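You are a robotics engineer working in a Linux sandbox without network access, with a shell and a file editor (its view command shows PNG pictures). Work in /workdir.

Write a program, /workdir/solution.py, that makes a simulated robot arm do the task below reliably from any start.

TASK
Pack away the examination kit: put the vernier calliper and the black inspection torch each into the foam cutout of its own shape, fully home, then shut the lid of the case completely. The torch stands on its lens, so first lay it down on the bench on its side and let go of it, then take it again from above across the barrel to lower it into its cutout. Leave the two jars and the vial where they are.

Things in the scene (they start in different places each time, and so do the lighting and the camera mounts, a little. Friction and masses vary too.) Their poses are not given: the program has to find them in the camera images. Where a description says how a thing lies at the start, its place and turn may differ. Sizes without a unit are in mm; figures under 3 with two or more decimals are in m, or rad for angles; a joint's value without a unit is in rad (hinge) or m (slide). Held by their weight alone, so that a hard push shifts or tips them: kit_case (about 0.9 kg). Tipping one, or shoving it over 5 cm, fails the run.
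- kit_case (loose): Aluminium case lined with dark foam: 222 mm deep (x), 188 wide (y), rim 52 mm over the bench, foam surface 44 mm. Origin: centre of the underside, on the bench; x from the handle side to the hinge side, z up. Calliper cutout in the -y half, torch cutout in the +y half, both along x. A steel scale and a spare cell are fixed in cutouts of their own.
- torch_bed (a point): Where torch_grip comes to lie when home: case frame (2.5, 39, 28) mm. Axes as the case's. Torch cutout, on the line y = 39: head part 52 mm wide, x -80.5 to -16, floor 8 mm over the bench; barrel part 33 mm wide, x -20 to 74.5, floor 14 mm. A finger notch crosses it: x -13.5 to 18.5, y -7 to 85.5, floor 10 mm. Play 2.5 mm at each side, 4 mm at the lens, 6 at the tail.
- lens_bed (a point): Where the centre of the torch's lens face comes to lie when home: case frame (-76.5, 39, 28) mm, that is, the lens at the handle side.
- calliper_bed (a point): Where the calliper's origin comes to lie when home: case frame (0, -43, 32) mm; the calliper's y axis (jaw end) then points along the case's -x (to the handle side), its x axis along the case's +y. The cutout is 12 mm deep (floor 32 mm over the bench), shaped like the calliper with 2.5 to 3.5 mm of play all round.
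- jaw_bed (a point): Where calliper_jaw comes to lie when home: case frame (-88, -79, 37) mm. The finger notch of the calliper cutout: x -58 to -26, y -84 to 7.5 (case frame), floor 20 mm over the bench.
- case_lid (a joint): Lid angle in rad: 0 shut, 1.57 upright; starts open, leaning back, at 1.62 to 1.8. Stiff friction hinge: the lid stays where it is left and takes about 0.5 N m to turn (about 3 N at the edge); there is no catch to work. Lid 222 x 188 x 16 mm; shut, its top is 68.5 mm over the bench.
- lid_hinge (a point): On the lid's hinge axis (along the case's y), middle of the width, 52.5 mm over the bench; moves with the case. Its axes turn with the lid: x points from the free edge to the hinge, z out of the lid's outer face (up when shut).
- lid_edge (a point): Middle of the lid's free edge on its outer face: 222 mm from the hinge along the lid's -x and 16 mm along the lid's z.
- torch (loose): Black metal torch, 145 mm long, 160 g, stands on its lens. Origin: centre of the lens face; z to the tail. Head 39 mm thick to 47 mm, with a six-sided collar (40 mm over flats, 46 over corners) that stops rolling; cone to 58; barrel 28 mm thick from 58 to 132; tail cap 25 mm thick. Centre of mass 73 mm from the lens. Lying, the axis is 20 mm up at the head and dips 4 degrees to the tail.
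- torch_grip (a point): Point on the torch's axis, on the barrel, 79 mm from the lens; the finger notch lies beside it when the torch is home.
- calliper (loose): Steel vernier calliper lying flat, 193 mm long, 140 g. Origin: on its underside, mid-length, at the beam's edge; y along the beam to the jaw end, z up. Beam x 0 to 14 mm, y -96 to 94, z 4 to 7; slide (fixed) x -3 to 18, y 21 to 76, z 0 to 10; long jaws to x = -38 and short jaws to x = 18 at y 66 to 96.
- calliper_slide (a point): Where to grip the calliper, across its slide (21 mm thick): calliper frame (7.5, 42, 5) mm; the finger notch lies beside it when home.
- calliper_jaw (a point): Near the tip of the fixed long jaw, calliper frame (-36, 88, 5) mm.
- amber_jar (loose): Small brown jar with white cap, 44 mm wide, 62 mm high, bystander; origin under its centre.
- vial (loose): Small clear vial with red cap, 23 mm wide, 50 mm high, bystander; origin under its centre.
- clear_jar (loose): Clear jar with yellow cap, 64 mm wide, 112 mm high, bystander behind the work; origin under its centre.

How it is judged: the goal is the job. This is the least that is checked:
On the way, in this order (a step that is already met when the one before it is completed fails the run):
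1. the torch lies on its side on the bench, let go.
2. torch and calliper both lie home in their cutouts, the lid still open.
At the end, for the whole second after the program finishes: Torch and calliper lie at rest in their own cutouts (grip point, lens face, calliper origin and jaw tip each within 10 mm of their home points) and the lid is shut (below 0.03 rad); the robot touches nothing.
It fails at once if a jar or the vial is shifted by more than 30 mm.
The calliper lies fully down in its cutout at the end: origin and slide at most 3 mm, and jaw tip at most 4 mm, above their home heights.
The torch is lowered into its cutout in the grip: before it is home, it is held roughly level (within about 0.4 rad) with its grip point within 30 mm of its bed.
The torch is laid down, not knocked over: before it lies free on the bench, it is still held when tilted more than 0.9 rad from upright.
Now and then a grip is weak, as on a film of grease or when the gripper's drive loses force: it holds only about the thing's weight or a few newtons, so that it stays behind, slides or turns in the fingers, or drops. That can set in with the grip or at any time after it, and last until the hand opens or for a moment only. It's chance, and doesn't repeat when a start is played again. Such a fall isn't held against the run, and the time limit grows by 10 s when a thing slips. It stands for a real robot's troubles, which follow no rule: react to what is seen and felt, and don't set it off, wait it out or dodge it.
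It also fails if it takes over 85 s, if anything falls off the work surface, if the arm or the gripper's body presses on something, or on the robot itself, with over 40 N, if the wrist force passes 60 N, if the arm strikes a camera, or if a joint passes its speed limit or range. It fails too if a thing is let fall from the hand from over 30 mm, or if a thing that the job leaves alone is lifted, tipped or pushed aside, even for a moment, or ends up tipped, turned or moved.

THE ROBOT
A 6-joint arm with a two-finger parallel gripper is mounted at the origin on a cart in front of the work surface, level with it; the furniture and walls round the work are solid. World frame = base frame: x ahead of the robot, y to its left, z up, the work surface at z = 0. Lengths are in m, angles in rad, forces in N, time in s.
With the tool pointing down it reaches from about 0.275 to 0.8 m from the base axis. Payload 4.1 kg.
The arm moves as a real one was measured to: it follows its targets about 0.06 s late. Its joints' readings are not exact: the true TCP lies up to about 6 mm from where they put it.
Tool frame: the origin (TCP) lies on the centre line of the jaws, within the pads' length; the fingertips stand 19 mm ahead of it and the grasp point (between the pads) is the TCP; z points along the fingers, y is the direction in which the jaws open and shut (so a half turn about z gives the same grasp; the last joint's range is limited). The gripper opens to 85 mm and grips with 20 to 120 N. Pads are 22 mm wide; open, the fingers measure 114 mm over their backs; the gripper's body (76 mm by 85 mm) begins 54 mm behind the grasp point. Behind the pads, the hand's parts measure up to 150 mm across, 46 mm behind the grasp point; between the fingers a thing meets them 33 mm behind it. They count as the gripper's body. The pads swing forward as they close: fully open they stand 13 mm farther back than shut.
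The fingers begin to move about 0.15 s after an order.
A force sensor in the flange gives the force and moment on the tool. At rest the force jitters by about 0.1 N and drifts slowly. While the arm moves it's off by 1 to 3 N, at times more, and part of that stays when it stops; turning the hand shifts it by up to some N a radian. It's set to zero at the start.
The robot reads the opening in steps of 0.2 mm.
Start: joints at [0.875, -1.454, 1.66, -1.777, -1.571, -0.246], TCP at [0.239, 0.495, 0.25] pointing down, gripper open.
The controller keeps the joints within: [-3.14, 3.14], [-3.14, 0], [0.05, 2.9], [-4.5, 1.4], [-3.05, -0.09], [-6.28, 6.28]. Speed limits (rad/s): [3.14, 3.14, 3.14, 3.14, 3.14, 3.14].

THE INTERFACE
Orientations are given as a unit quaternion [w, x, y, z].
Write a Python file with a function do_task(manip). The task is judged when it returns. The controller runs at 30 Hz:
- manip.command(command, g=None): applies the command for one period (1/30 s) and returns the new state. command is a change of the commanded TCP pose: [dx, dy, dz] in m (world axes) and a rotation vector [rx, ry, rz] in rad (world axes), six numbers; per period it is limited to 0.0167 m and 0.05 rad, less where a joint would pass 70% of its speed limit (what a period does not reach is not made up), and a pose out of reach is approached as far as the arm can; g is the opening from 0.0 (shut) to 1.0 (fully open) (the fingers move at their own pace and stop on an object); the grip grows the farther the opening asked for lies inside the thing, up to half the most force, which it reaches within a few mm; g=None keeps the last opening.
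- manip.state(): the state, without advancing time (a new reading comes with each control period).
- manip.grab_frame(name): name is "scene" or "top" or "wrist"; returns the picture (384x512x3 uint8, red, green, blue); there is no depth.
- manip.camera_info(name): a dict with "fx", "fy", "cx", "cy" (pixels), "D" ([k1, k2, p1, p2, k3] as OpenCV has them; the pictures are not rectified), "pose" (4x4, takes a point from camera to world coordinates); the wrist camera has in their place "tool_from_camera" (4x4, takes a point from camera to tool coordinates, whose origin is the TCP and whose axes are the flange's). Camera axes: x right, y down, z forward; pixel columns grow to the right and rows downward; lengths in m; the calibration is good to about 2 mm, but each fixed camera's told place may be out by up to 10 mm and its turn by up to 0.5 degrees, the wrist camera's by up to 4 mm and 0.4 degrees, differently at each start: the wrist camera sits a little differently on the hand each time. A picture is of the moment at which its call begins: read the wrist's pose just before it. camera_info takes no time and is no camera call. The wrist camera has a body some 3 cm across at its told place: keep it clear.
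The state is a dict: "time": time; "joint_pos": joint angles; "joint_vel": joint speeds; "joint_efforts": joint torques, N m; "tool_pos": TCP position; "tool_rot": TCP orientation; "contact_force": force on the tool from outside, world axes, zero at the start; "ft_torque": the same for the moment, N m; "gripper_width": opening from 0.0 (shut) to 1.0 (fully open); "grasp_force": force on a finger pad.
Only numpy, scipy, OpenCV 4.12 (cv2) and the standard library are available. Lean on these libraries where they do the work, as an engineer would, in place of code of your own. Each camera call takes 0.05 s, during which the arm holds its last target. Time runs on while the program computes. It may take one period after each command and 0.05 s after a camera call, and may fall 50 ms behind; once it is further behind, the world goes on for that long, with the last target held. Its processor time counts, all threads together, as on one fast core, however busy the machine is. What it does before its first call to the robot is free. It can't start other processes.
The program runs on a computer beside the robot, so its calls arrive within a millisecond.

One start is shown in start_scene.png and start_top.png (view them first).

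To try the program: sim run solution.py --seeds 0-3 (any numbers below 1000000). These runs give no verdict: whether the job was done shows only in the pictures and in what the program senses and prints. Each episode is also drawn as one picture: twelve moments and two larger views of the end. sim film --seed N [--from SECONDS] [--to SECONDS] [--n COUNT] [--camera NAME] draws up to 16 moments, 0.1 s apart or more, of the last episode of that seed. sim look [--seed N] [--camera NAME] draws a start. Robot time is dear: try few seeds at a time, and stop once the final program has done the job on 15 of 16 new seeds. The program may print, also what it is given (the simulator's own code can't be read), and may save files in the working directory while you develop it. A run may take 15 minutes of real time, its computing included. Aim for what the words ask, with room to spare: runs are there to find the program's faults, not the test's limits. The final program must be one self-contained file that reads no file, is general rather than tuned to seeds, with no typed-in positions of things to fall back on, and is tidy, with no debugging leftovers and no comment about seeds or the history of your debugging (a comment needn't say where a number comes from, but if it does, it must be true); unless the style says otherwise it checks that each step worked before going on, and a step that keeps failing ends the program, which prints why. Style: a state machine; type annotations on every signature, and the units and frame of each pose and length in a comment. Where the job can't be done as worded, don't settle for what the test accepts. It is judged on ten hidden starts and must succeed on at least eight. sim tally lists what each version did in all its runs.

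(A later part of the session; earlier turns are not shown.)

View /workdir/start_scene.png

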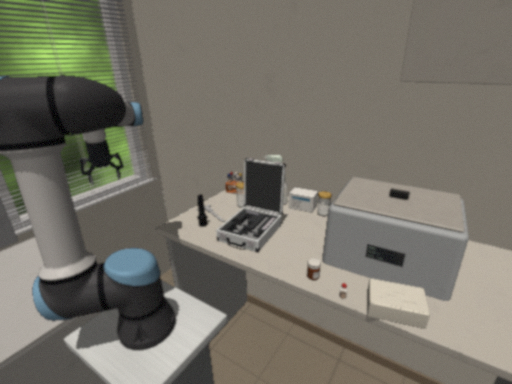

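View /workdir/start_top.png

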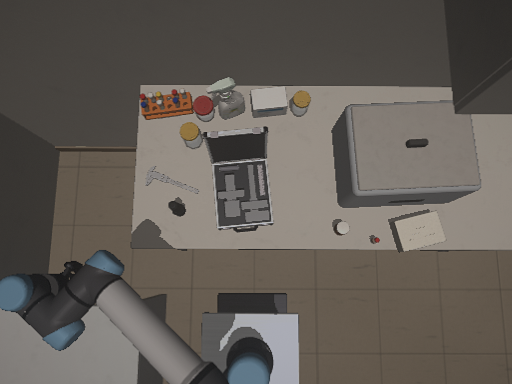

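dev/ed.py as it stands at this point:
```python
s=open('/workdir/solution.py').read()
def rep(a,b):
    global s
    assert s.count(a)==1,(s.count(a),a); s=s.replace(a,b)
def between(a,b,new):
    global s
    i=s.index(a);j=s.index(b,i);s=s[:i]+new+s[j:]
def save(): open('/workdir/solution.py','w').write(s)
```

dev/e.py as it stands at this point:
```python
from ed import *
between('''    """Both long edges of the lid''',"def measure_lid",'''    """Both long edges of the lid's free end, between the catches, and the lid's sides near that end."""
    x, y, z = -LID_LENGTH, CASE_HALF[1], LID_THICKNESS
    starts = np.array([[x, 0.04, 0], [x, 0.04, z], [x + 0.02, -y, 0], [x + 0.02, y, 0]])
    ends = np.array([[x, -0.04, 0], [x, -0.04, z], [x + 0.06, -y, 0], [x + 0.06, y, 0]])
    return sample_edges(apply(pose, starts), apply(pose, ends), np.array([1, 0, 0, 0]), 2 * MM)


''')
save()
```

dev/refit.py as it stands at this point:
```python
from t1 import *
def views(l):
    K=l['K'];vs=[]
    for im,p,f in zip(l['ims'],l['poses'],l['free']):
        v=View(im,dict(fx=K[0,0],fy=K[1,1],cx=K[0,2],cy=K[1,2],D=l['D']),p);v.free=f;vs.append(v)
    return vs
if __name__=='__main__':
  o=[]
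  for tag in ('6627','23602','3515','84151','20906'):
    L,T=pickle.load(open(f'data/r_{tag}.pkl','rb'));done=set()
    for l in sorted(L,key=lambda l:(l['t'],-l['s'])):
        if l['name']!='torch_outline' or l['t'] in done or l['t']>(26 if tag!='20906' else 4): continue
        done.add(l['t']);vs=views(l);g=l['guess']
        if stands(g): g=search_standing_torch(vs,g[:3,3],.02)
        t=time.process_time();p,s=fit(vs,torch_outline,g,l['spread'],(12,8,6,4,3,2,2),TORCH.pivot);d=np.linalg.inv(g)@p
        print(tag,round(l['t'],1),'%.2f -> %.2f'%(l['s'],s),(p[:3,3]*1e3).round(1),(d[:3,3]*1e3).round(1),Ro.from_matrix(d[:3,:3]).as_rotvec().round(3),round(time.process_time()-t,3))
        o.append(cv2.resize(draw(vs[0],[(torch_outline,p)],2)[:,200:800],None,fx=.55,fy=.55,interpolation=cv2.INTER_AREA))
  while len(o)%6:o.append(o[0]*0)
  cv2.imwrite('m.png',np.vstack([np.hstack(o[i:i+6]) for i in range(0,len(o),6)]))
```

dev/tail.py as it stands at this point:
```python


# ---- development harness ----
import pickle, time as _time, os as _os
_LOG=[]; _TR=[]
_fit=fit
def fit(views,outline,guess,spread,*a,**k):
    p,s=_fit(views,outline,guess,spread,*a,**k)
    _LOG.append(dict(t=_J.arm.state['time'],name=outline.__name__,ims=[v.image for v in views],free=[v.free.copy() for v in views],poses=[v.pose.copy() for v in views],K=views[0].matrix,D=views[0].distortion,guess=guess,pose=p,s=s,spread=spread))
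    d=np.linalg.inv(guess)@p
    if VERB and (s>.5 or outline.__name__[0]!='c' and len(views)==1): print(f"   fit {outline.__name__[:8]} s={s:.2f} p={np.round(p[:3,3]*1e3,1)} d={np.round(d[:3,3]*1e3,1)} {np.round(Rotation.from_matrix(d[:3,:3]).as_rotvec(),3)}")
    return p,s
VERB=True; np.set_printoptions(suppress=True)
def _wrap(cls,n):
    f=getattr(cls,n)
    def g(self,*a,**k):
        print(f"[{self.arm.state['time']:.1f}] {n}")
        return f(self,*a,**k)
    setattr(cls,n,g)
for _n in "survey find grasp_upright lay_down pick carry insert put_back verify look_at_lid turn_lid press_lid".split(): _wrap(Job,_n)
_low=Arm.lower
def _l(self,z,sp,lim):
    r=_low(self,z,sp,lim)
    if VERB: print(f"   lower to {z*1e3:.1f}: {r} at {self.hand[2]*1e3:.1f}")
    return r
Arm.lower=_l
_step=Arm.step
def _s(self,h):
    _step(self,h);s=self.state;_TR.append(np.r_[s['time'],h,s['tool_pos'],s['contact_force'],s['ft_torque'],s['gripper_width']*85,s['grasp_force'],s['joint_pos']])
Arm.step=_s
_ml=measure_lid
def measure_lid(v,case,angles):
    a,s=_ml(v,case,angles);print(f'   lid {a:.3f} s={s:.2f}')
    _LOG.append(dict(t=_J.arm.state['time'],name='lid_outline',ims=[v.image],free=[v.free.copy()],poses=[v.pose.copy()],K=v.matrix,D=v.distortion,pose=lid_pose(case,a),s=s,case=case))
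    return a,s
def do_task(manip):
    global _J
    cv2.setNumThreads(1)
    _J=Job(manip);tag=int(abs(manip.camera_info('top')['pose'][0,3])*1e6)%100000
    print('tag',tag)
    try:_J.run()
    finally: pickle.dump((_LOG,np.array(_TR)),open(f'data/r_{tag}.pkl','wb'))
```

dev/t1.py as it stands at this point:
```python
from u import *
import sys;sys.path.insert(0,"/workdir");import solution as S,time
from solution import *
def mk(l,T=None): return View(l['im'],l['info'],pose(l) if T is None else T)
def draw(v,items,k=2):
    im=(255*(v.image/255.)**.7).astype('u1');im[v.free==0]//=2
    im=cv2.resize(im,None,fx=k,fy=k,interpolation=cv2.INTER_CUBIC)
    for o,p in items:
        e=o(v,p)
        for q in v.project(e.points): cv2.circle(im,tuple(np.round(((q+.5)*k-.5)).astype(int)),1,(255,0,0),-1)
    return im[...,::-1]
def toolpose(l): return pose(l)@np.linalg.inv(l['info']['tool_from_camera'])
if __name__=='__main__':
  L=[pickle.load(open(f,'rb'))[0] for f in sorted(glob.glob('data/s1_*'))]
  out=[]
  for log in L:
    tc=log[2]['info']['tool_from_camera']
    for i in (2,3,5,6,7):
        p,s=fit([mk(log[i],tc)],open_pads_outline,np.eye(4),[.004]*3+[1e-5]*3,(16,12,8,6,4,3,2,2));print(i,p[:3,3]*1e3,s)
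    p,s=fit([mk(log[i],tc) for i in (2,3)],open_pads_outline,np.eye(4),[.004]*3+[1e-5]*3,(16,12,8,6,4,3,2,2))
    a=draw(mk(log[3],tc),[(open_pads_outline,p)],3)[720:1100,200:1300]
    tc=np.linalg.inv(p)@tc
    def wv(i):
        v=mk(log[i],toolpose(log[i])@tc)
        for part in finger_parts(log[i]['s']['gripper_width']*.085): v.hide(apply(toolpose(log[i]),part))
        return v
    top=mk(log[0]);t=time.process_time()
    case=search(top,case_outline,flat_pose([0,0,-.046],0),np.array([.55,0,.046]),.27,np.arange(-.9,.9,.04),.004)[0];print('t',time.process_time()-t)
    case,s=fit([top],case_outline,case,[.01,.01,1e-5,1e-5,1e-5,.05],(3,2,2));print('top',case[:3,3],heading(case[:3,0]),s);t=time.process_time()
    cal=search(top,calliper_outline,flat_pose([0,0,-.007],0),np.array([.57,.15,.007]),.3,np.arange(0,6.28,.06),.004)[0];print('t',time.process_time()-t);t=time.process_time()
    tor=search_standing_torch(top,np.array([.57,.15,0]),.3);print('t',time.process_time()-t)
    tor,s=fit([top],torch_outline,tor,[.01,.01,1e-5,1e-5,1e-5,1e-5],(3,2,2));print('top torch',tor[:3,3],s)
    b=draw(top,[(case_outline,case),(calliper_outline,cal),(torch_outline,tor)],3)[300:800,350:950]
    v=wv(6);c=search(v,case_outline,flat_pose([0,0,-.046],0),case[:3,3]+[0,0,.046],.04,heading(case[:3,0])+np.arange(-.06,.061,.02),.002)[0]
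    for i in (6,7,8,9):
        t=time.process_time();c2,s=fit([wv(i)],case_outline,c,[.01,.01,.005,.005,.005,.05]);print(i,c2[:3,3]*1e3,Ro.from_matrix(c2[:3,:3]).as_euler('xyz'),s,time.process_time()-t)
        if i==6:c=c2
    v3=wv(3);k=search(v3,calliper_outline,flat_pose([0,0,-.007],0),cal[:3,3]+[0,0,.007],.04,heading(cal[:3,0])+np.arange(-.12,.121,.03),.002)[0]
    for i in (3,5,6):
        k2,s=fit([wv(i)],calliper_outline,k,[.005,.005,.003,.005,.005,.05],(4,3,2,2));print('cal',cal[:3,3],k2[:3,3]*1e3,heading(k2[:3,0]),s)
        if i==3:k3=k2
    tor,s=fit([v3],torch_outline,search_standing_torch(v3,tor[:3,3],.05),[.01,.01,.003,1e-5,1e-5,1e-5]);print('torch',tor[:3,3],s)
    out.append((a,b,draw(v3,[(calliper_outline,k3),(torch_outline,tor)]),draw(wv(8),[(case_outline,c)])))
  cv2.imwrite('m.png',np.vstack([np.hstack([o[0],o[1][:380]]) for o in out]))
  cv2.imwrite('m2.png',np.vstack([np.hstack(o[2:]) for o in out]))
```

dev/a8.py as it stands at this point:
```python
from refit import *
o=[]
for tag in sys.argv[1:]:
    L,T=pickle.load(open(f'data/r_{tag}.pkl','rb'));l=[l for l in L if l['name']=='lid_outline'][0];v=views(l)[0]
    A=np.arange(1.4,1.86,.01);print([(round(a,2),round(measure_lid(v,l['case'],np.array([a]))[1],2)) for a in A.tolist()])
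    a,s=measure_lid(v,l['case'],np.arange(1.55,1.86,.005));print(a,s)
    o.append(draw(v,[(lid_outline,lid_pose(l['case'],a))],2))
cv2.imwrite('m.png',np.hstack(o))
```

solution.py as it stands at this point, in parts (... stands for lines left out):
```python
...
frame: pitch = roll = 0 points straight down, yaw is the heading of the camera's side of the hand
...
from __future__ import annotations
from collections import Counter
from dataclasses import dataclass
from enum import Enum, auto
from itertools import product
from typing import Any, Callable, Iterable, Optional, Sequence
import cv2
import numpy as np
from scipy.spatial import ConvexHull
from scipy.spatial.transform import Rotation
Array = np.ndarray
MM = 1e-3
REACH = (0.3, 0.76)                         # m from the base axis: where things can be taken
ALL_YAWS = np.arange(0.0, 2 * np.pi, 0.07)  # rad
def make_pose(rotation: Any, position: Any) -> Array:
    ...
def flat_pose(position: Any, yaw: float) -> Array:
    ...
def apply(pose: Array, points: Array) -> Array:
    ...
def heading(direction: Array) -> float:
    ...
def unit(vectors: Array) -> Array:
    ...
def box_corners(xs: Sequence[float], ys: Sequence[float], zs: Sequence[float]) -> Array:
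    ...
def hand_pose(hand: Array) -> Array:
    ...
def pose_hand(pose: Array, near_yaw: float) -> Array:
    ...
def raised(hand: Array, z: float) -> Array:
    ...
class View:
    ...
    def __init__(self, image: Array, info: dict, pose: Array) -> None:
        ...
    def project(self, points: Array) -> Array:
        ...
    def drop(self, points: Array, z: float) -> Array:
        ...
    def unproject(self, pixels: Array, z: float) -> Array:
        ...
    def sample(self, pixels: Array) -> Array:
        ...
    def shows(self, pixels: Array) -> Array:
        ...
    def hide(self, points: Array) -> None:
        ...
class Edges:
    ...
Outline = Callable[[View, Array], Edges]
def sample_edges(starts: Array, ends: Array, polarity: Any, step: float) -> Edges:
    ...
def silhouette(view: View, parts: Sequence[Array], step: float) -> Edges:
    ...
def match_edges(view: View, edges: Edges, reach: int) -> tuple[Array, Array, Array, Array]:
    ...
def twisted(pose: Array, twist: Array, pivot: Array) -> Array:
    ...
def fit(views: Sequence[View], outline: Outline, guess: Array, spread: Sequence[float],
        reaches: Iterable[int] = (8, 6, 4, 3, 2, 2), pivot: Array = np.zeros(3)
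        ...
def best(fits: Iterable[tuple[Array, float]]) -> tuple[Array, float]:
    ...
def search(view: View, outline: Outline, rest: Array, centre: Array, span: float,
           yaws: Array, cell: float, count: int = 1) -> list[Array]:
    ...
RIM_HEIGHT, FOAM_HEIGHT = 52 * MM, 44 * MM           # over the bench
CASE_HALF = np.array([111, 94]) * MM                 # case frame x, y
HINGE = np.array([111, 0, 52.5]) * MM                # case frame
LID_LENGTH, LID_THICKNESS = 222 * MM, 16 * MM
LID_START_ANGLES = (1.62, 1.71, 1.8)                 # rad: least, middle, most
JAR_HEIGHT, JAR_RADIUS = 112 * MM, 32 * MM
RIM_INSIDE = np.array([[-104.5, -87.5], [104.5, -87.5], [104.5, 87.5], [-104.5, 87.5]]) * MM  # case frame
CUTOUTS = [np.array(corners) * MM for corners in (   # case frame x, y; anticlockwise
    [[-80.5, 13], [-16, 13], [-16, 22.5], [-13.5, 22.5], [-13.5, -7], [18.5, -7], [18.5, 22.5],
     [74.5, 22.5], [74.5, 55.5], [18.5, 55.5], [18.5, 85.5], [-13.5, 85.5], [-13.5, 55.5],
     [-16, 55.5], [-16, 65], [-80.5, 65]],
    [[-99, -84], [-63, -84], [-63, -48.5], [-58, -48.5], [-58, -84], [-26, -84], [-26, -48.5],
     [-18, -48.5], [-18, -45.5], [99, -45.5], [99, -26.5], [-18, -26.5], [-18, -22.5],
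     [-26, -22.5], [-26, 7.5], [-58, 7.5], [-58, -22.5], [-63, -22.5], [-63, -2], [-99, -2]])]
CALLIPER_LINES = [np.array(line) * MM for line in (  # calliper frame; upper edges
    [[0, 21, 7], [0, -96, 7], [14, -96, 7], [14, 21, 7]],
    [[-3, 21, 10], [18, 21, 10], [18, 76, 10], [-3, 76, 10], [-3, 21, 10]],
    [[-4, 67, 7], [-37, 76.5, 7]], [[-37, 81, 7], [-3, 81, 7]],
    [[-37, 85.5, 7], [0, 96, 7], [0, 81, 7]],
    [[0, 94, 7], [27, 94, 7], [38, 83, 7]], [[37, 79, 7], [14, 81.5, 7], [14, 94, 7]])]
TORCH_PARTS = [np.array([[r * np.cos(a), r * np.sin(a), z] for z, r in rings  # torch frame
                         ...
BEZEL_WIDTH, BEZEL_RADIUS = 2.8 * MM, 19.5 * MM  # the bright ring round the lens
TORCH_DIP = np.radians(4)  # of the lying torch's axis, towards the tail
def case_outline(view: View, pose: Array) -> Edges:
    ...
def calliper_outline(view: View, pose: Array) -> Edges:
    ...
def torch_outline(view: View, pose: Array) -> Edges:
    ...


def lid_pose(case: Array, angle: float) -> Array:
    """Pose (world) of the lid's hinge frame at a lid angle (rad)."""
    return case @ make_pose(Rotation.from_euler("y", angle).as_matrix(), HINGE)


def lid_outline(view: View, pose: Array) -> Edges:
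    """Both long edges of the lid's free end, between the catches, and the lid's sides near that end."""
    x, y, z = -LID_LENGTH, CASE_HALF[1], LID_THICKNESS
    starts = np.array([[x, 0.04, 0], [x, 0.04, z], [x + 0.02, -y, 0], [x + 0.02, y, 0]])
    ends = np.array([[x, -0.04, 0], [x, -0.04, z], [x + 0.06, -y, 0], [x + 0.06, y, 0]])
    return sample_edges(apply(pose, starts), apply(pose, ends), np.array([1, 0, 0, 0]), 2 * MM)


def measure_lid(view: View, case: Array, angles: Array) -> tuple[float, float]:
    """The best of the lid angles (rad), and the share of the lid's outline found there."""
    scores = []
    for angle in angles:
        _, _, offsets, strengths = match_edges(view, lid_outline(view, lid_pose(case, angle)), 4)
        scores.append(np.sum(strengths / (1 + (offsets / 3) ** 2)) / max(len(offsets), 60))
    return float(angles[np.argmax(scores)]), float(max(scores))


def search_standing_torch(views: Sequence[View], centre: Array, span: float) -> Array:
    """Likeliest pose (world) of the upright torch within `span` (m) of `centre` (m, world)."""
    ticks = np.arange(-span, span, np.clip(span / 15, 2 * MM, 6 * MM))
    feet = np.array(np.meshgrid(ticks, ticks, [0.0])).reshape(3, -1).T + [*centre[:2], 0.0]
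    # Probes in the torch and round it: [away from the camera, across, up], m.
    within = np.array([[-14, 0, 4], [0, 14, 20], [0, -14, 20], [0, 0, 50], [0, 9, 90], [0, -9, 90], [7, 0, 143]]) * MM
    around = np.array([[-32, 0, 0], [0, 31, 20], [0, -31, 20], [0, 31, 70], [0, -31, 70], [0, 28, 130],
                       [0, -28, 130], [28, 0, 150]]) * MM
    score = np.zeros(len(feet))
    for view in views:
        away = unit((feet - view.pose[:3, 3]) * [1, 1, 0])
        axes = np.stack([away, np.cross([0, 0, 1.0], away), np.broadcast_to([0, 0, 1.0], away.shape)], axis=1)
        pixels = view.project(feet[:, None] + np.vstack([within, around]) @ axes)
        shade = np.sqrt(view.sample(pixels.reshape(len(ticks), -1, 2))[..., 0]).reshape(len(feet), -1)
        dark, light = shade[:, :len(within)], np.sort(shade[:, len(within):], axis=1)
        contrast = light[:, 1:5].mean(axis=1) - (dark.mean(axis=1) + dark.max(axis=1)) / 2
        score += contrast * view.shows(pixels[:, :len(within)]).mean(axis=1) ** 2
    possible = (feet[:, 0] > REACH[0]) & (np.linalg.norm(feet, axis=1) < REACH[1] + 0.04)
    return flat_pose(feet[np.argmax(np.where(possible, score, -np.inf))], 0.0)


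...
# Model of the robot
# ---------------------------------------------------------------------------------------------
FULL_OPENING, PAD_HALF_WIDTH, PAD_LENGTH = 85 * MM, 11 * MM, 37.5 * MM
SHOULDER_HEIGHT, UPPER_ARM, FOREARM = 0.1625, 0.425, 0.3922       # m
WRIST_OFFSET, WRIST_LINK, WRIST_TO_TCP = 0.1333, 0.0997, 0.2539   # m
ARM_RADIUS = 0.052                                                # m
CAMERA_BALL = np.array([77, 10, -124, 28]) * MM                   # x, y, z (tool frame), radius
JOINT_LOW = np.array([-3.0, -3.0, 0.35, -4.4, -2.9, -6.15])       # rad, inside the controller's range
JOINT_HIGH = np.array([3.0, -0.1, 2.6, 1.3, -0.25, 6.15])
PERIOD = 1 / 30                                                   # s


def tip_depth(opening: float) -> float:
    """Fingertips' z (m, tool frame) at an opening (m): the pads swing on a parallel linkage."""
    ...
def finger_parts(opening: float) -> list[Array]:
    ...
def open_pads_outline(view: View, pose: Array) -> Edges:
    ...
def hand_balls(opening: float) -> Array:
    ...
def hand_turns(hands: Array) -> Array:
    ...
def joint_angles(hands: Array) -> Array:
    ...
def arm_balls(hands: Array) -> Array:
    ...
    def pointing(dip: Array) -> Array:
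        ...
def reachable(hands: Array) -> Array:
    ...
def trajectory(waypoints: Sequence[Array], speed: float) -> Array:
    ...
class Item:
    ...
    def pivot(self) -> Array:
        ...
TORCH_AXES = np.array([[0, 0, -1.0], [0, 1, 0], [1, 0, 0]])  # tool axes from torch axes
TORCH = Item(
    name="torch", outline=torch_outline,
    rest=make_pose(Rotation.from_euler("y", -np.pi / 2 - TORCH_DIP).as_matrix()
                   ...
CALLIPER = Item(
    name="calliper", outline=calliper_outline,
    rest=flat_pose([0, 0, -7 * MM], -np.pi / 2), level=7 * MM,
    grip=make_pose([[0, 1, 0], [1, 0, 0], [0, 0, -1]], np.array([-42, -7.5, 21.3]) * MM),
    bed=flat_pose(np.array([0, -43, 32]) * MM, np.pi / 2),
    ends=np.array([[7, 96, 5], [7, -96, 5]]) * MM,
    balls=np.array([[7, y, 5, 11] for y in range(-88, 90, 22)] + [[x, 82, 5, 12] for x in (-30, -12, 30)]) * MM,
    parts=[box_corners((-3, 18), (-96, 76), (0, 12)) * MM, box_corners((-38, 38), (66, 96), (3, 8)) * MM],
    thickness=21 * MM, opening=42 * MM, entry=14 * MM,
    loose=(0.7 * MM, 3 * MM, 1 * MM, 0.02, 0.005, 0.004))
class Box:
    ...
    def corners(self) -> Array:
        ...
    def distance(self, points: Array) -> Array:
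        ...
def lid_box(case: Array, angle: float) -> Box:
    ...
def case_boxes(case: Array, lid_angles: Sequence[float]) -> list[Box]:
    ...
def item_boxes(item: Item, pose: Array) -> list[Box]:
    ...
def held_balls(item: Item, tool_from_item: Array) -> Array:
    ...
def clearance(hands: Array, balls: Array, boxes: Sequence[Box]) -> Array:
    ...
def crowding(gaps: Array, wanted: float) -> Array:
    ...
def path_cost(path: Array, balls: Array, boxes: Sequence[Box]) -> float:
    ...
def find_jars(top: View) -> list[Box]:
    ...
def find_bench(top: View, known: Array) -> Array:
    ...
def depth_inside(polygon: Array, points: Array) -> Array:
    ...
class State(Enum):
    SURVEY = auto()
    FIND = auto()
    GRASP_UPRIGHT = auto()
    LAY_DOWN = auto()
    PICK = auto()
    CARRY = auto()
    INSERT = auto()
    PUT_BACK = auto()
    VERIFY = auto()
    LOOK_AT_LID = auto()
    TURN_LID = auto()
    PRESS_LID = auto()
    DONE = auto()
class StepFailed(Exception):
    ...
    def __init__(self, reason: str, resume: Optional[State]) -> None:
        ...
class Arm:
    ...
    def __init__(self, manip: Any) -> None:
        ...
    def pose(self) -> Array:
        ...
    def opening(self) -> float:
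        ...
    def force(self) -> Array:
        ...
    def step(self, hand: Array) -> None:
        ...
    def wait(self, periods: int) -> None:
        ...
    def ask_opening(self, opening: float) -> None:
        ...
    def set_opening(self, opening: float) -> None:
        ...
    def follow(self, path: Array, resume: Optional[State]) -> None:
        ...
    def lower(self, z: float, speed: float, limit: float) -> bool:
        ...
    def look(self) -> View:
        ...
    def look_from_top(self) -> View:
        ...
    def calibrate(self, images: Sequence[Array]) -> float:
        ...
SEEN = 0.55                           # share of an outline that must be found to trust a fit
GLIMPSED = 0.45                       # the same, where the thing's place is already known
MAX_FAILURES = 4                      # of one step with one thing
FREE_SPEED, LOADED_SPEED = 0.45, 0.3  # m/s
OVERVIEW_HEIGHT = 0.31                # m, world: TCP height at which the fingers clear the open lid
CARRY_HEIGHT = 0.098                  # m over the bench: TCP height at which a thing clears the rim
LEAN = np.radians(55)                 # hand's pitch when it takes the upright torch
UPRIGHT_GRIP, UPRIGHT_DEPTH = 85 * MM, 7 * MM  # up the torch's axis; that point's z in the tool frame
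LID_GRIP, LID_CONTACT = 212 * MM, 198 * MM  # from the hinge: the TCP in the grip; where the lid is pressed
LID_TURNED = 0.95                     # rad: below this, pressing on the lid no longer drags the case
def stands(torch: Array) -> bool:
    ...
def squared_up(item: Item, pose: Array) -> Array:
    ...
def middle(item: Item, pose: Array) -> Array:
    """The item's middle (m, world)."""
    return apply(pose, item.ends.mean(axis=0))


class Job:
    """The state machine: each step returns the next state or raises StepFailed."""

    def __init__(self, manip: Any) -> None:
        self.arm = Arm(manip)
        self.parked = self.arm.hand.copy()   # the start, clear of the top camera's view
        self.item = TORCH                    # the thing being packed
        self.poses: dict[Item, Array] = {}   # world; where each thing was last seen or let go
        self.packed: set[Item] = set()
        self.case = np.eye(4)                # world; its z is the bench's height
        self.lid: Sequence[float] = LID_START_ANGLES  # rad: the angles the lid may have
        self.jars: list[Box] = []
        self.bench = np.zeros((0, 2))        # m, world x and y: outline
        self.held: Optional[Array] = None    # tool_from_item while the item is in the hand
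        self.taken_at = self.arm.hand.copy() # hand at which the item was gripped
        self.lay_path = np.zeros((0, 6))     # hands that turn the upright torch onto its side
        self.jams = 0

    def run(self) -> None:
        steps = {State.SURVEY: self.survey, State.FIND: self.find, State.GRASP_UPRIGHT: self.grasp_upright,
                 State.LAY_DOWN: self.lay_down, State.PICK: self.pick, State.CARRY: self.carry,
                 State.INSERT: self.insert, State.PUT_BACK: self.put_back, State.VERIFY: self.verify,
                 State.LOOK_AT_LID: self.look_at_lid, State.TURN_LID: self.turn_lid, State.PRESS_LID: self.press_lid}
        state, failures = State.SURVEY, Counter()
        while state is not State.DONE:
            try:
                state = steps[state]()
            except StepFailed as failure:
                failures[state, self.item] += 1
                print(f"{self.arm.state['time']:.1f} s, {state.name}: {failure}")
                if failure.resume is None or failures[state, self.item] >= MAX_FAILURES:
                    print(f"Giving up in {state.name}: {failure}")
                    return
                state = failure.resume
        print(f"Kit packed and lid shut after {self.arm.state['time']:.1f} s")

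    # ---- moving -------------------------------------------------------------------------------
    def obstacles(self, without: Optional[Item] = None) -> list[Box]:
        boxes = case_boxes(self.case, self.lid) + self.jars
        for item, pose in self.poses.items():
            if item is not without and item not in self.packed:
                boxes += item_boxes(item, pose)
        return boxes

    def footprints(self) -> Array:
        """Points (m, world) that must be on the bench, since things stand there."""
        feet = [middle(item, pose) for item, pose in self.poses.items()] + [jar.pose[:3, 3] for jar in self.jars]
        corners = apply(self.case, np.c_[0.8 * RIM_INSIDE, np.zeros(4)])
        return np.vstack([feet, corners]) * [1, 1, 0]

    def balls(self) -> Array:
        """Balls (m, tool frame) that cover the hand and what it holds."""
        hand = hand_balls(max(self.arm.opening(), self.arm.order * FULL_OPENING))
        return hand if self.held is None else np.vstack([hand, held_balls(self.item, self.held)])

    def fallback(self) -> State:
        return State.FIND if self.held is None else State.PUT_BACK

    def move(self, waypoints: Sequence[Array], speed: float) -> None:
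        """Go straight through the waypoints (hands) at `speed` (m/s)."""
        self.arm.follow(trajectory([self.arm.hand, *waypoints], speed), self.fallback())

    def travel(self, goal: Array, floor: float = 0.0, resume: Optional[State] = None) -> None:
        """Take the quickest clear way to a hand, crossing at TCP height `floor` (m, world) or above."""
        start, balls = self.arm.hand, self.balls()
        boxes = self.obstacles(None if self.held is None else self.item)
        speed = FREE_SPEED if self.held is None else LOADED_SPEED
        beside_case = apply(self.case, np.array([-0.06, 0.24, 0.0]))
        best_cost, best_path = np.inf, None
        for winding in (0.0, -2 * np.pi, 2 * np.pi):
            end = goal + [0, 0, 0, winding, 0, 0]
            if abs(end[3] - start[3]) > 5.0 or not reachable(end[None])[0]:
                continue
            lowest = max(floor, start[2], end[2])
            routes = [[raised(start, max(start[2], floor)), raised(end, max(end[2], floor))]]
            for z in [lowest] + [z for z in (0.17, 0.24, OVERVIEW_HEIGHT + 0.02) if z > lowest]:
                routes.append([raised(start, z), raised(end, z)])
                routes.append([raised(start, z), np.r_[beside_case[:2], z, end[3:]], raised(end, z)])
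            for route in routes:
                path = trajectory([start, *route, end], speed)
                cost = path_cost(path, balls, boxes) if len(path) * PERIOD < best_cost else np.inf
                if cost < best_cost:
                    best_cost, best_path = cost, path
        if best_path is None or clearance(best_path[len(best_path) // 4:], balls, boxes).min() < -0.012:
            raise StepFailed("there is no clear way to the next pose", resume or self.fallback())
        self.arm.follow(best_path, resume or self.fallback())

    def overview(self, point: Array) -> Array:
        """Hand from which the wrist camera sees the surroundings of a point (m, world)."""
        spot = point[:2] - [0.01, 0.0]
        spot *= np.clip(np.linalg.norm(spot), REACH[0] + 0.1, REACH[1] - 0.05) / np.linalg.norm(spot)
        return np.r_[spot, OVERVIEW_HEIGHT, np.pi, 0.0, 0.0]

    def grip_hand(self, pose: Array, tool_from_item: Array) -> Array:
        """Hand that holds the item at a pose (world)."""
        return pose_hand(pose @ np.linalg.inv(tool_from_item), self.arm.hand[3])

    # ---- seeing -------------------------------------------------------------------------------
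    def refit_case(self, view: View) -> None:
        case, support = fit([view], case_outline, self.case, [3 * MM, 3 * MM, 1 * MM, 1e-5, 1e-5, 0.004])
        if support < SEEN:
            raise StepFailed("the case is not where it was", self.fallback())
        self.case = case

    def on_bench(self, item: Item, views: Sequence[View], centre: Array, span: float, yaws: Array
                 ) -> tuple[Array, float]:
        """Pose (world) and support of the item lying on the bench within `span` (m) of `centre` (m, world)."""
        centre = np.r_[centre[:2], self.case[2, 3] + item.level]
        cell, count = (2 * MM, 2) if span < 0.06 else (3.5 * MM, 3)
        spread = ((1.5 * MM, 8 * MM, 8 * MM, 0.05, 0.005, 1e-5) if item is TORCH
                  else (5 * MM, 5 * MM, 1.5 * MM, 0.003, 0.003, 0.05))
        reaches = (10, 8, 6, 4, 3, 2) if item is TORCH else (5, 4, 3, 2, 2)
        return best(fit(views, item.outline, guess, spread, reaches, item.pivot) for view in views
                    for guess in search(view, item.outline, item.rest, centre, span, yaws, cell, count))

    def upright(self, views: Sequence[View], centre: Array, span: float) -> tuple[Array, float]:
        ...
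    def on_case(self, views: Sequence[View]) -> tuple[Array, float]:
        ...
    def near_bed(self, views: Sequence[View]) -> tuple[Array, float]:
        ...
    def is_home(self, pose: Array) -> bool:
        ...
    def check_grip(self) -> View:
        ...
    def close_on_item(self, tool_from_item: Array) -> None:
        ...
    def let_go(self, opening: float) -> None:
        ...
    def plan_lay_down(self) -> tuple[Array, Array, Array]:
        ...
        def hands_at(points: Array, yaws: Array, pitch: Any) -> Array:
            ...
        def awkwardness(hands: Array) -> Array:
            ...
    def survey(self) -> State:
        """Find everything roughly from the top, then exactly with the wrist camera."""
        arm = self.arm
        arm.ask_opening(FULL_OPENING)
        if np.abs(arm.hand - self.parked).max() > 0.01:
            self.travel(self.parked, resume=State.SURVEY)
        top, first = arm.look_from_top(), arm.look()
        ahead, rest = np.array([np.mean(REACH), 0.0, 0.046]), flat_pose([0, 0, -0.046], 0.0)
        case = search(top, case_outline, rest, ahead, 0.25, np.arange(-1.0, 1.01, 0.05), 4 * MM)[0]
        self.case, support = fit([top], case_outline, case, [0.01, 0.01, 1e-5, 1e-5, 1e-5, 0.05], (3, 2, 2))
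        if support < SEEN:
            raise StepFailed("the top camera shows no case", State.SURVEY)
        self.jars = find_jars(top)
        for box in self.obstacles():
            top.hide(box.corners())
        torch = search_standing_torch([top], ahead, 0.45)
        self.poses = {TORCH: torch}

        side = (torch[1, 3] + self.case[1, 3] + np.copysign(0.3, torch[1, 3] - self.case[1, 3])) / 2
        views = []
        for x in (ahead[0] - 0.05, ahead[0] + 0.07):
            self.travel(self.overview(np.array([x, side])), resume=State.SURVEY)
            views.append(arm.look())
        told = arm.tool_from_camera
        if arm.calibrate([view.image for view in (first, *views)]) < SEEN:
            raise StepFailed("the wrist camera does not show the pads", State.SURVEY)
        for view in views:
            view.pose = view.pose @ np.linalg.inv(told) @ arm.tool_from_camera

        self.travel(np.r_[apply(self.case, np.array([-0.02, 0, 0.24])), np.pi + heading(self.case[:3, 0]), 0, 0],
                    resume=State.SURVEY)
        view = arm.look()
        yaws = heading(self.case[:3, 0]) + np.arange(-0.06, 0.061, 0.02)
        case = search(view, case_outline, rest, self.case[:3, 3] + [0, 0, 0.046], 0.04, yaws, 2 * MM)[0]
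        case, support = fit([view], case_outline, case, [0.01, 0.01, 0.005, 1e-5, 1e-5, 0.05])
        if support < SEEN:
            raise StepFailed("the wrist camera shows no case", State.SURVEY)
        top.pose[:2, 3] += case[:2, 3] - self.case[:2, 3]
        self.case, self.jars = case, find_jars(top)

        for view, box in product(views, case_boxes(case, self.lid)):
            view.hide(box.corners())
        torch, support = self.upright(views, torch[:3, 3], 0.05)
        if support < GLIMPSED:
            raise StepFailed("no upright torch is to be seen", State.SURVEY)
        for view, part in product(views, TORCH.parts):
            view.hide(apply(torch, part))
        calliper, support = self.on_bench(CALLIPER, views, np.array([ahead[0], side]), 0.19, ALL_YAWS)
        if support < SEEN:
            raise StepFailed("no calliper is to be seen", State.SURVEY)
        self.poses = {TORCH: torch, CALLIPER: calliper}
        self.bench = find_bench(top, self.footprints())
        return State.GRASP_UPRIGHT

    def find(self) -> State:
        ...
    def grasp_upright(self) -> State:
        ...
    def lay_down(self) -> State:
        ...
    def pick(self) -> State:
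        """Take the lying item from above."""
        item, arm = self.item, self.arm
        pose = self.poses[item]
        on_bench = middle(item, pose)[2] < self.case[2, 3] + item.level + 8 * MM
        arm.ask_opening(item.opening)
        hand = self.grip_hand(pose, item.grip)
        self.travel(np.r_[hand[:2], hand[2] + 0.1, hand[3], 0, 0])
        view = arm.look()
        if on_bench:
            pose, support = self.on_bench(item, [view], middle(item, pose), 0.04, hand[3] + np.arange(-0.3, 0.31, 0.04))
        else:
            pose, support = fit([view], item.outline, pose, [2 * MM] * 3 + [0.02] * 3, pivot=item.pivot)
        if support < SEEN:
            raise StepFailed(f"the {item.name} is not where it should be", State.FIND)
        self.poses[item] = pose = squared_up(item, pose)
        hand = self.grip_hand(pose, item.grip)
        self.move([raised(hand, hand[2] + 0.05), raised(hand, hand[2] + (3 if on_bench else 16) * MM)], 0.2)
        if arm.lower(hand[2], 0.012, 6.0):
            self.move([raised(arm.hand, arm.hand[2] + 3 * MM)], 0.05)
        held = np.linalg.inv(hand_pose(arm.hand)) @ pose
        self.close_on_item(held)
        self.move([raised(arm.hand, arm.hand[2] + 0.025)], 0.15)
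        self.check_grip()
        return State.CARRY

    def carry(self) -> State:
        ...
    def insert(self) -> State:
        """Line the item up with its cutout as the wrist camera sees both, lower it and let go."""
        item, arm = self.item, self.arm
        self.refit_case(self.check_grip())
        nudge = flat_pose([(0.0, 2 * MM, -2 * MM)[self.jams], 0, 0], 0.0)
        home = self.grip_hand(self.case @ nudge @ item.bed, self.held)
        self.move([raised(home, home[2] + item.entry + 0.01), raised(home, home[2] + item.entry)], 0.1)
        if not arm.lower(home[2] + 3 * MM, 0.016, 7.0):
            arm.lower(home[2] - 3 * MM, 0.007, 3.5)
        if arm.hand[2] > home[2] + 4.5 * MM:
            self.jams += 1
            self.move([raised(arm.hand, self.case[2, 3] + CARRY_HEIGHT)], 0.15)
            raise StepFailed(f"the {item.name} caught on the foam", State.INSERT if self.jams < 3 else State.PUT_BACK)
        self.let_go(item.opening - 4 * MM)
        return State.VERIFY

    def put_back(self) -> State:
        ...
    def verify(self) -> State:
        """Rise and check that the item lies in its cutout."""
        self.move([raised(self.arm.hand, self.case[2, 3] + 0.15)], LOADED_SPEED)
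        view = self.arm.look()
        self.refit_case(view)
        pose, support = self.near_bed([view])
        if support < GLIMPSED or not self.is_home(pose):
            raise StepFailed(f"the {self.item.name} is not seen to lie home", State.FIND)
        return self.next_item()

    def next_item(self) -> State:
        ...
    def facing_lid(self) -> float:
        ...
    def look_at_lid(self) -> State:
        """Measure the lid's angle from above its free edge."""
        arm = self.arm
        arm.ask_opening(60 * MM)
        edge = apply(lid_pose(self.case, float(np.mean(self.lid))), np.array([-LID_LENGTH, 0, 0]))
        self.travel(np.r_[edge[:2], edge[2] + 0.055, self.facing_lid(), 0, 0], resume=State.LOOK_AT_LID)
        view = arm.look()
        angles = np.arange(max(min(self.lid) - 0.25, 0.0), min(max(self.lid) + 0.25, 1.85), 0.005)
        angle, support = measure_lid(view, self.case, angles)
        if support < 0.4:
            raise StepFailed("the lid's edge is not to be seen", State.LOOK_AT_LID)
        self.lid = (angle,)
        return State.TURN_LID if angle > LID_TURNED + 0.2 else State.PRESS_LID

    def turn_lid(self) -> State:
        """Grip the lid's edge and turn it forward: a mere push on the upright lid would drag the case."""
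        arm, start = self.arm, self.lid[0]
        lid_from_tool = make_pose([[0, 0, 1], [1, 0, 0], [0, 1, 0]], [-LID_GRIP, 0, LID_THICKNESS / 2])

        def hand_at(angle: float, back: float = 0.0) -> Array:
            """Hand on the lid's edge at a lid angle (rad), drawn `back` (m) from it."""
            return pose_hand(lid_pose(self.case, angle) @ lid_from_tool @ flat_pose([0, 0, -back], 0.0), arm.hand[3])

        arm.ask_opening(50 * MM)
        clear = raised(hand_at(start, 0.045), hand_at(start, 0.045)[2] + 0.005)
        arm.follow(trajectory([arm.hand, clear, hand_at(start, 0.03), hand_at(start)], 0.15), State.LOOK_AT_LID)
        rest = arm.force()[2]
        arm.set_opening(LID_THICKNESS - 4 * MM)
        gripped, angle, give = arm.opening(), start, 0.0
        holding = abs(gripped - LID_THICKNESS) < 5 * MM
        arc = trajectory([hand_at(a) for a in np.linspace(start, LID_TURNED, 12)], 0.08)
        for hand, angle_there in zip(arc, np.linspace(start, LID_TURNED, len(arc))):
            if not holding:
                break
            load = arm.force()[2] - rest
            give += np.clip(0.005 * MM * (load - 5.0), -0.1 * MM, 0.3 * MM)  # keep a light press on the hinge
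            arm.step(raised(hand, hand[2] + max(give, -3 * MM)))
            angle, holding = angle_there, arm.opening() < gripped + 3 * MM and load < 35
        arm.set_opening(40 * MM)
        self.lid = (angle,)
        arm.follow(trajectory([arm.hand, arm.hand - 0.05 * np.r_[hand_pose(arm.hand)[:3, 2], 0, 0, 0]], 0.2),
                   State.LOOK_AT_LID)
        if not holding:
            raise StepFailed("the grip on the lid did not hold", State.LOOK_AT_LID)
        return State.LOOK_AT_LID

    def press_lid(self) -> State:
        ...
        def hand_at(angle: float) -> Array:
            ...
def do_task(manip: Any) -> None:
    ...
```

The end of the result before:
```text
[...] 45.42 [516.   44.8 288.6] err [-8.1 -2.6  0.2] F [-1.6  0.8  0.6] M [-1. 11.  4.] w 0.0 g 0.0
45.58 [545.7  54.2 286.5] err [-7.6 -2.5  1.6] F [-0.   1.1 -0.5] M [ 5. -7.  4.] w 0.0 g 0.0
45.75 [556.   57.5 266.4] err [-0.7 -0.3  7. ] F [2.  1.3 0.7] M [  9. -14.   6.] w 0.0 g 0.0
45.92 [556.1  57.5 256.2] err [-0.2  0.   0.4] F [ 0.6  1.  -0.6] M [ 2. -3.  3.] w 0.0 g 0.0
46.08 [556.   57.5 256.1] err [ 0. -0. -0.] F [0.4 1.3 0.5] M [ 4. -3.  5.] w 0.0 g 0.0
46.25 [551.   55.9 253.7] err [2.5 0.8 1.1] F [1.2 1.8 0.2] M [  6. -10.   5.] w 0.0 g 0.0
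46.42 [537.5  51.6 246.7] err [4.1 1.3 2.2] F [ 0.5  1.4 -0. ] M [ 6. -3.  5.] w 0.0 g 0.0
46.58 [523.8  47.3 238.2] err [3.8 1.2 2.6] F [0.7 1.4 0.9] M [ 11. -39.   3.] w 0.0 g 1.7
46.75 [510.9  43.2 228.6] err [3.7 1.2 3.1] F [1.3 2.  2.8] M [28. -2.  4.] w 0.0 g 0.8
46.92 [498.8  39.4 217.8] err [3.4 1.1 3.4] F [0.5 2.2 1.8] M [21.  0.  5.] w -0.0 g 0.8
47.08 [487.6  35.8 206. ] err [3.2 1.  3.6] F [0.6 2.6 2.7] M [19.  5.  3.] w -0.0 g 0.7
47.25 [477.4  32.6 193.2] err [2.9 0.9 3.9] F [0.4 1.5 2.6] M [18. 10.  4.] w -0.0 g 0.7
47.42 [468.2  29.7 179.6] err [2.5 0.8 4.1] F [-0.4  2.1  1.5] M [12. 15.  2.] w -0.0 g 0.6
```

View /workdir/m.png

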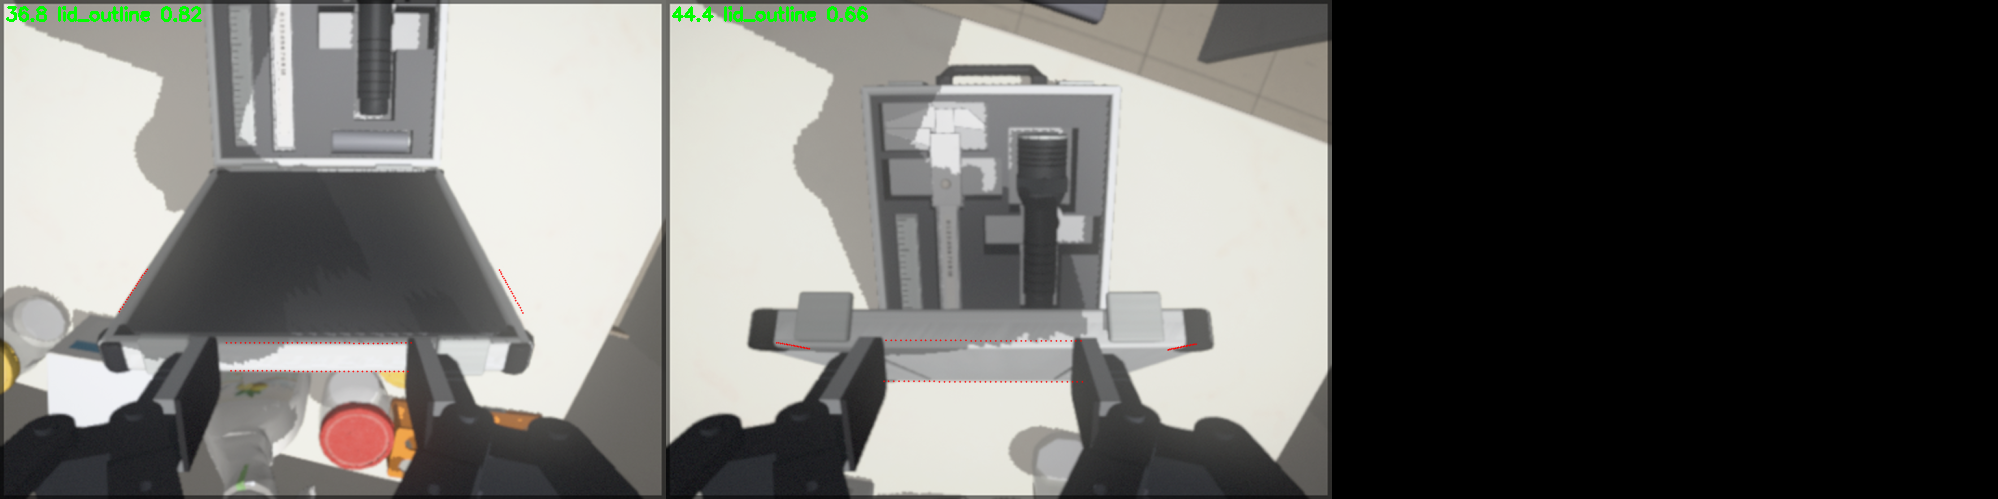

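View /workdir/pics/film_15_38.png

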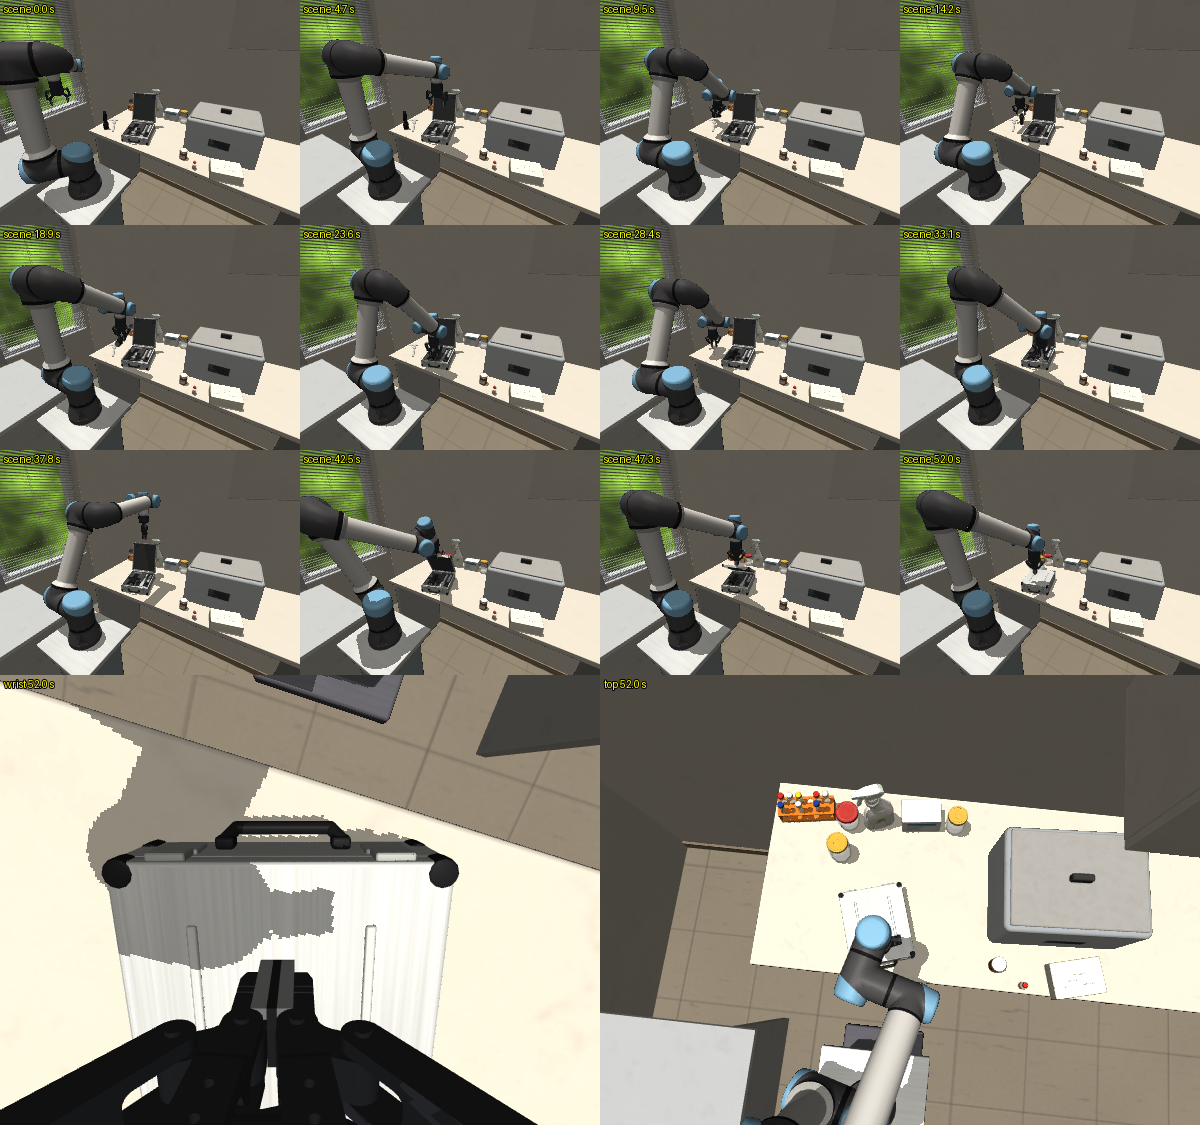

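```bash
cd /workdir; cat > dev/e.py <<'E'
from ed import *
between("def lid_outline","def search_standing_torch",'''def measure_lid(view: View, case: Array, angles: Array) -> tuple[float, float]:
    """The lid angle (rad) at which its bright free end stands out most, and that contrast (log ratio)."""
    across, through = np.linspace(-0.035, 0.035, 15), np.linspace(1 * MM, LID_THICKNESS - 1 * MM, 8)
    end = box_corners((-LID_LENGTH,), across, through)                       # all in the hinge frame
    ahead = box_corners((-LID_LENGTH,), across, -through[:4])                # the dark lining shows here
    caps = box_corners((-LID_LENGTH,), (-88 * MM, 88 * MM), through[2:-1])   # black corner caps
    scores = []
    for angle in angles:
        shades = [np.log(view.sample(view.project(apply(lid_pose(case, angle), points))[None])[..., 0] + 10).mean()
                  for points in (end, ahead, caps)]
        scores.append(shades[0] - (2 * shades[1] + shades[2]) / 3)
    return float(angles[np.argmax(scores)]), float(max(scores))


''')
between("    def refit_case","    def on_bench",'''    def seek_case(self, view: View) -> tuple[Array, float]:
        """Pose (world) and support of the case within a few cm of where it is thought to be."""
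        yaws = heading(self.case[:3, 0]) + np.arange(-0.1, 0.101, 0.02)
        guess = search(view, case_outline, CASE_REST, apply(self.case, -CASE_REST[:3, 3]), 0.04, yaws, 2 * MM)[0]
        return fit([view], case_outline, guess, [0.01, 0.01, 0.005, 1e-5, 1e-5, 0.05])

    def track_case(self, view: View, resume: State) -> None:
        """Update the case's pose from a wrist picture."""
        case, support = fit([view], case_outline, self.case, [3 * MM, 3 * MM, 1 * MM, 1e-5, 1e-5, 0.004])
        if support < SEEN + 0.1:
            case, support = best([(case, support), self.seek_case(view)])
        if support < GLIMPSED:
            raise StepFailed("the case is not where it was", resume)
        self.case = case

''')
rep("self.refit_case(self.check_grip())","self.track_case(self.check_grip(), State.INSERT)")
rep("self.refit_case(view)","self.track_case(view, State.FIND)")
between("        view = arm.look()\n        yaws = heading","        if support < SEEN:\n            raise StepFailed(\"the wrist camera shows no case","        case, support = self.seek_case(arm.look())\n")
rep("ahead, rest = np.array([np.mean(REACH), 0.0, 0.046]), flat_pose([0, 0, -0.046], 0.0)","ahead = np.array([np.mean(REACH), 0.0, -CASE_REST[2, 3]])")
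rep("case_outline, rest, ahead","case_outline, CASE_REST, ahead")
rep("HINGE = ","CASE_REST = flat_pose([0, 0, -46 * MM], 0.0)         # the case about the middle of its visible edges\nHINGE = ")
between("        view = arm.look()\n        angles","        return State.TURN_LID",'''        view = arm.look()
        angles = np.arange(max(min(self.lid) - 0.25, 0.0), min(max(self.lid) + 0.25, 1.9), 0.004)
        view.hide(lid_box(self.case, measure_lid(view, self.case, angles)[0]).corners())
        self.track_case(view, State.LOOK_AT_LID)
        angle, contrast = measure_lid(view, self.case, angles)
        if contrast < 0.25:
            raise StepFailed("the lid's edge is not to be seen", State.LOOK_AT_LID)
        self.lid = (angle,)
''')
between("        def hand_at(angle: float, back","        rest = arm.force()[2]",'''        def hand_at(angle: float, slack: float) -> Array:
            """Hand on the lid's edge at a lid angle (rad), leaning back by `slack` (rad) less than the lid."""
            tilt = make_pose(Rotation.from_euler("x", -slack).as_matrix(), np.zeros(3))
            return pose_hand(lid_pose(self.case, angle) @ lid_from_tool @ tilt, arm.hand[3])

        slack = next((s for s in (0.0, 0.03, 0.06, 0.09) if reachable(hand_at(start, s)[None])[0]), None)
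        if slack is None:
            raise StepFailed("the lid's edge is out of reach", None)
        grip, upright = hand_at(start, slack), hand_at(start, max(start - np.pi / 2, 0.0))
        above = upright - 0.045 * np.r_[hand_pose(grip)[:3, 2], 0, 0, 0]
        arm.follow(trajectory([arm.hand, raised(above, above[2] + 0.005), above, grip], 0.12), State.LOOK_AT_LID)
''')
rep("trajectory([hand_at(a) for a in np.linspace(start, LID_TURNED, 12)], 0.08)","trajectory([hand_at(a, s) for a, s in np.linspace([start, slack], [LID_TURNED, 0.0], 12)], 0.08)")
rep("JOINT_LOW = np.array([-3.0, -3.0, 0.35,","JOINT_LOW = np.array([-3.0, -3.0, 0.30,")
save()
s=open('dev/tail.py').read()
s=s.replace("name='lid_outline'","name='lid'");open('dev/tail.py','w').write(s)
s=open('dev/t1.py').read()
s=s.replace("def toolpose","S.lid=lambda v,p:sample_edges(apply(p,np.array([[-.222,-.094,0],[-.222,-.094,.016]])),apply(p,np.array([[-.222,.094,0],[-.222,.094,.016]])),0,.003)\ndef toolpose");open('dev/t1.py','w').write(s)
E
python3 dev/e.py; cat > dev/a8.py <<'E'
from refit import *
for tag in sys.argv[1:]:
  L,T=pickle.load(open(f'data/r_{tag}.pkl','rb'))
  for l in [l for l in L if l['name'][:3]=='lid'][:2]:
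    v=views(l)[0];print(tag,measure_lid(v,l['case'],np.arange(.6,1.9,.004)))
c=flat_pose([.6,-.15,0],0)
lt=make_pose([[0, 0, 1], [1, 0, 0], [0, 1, 0]], [-LID_GRIP, 0, LID_THICKNESS / 2])
for s in (0,.03,.06,.09,.229):
    h=pose_hand(lid_pose(c,1.8)@lt@make_pose(Ro.from_euler('x',-s).as_matrix(),np.zeros(3)),3);print(h,joint_angles(h[None]))
E
python3 dev/a8.py 6627 20906
```

```text
6627 (1.7720000000000011, 1.181981086730957)
6627 (0.9480000000000003, 0.7438421249389648)
20906 (1.664000000000001, 0.9419567584991455)
20906 (1.664000000000001, 0.9384140968322754)
[ 0.767  -0.15    0.2571  1.5708  0.      0.2292] [[-0.3396 -0.523   0.1278 -0.959  -1.6466 -1.9022]]
[ 0.767  -0.15    0.2571  1.5708  0.      0.1992] [[-0.3427 -0.6101  0.3029 -1.0756 -1.6373 -1.9072]]
[ 0.767  -0.15    0.2571  1.5708  0.      0.1692] [[-0.3458 -0.6643  0.4099 -1.157  -1.6279 -1.912 ]]
[ 0.767  -0.15    0.2571  1.5708  0.      0.1392] [[-0.3489 -0.7078  0.4951 -1.2272 -1.6183 -1.9166]]
[ 0.767  -0.15    0.2571  1.5708  0.      0.0002] [[-0.3645 -0.8541  0.7823 -1.4988 -1.5709 -1.9353]]
```

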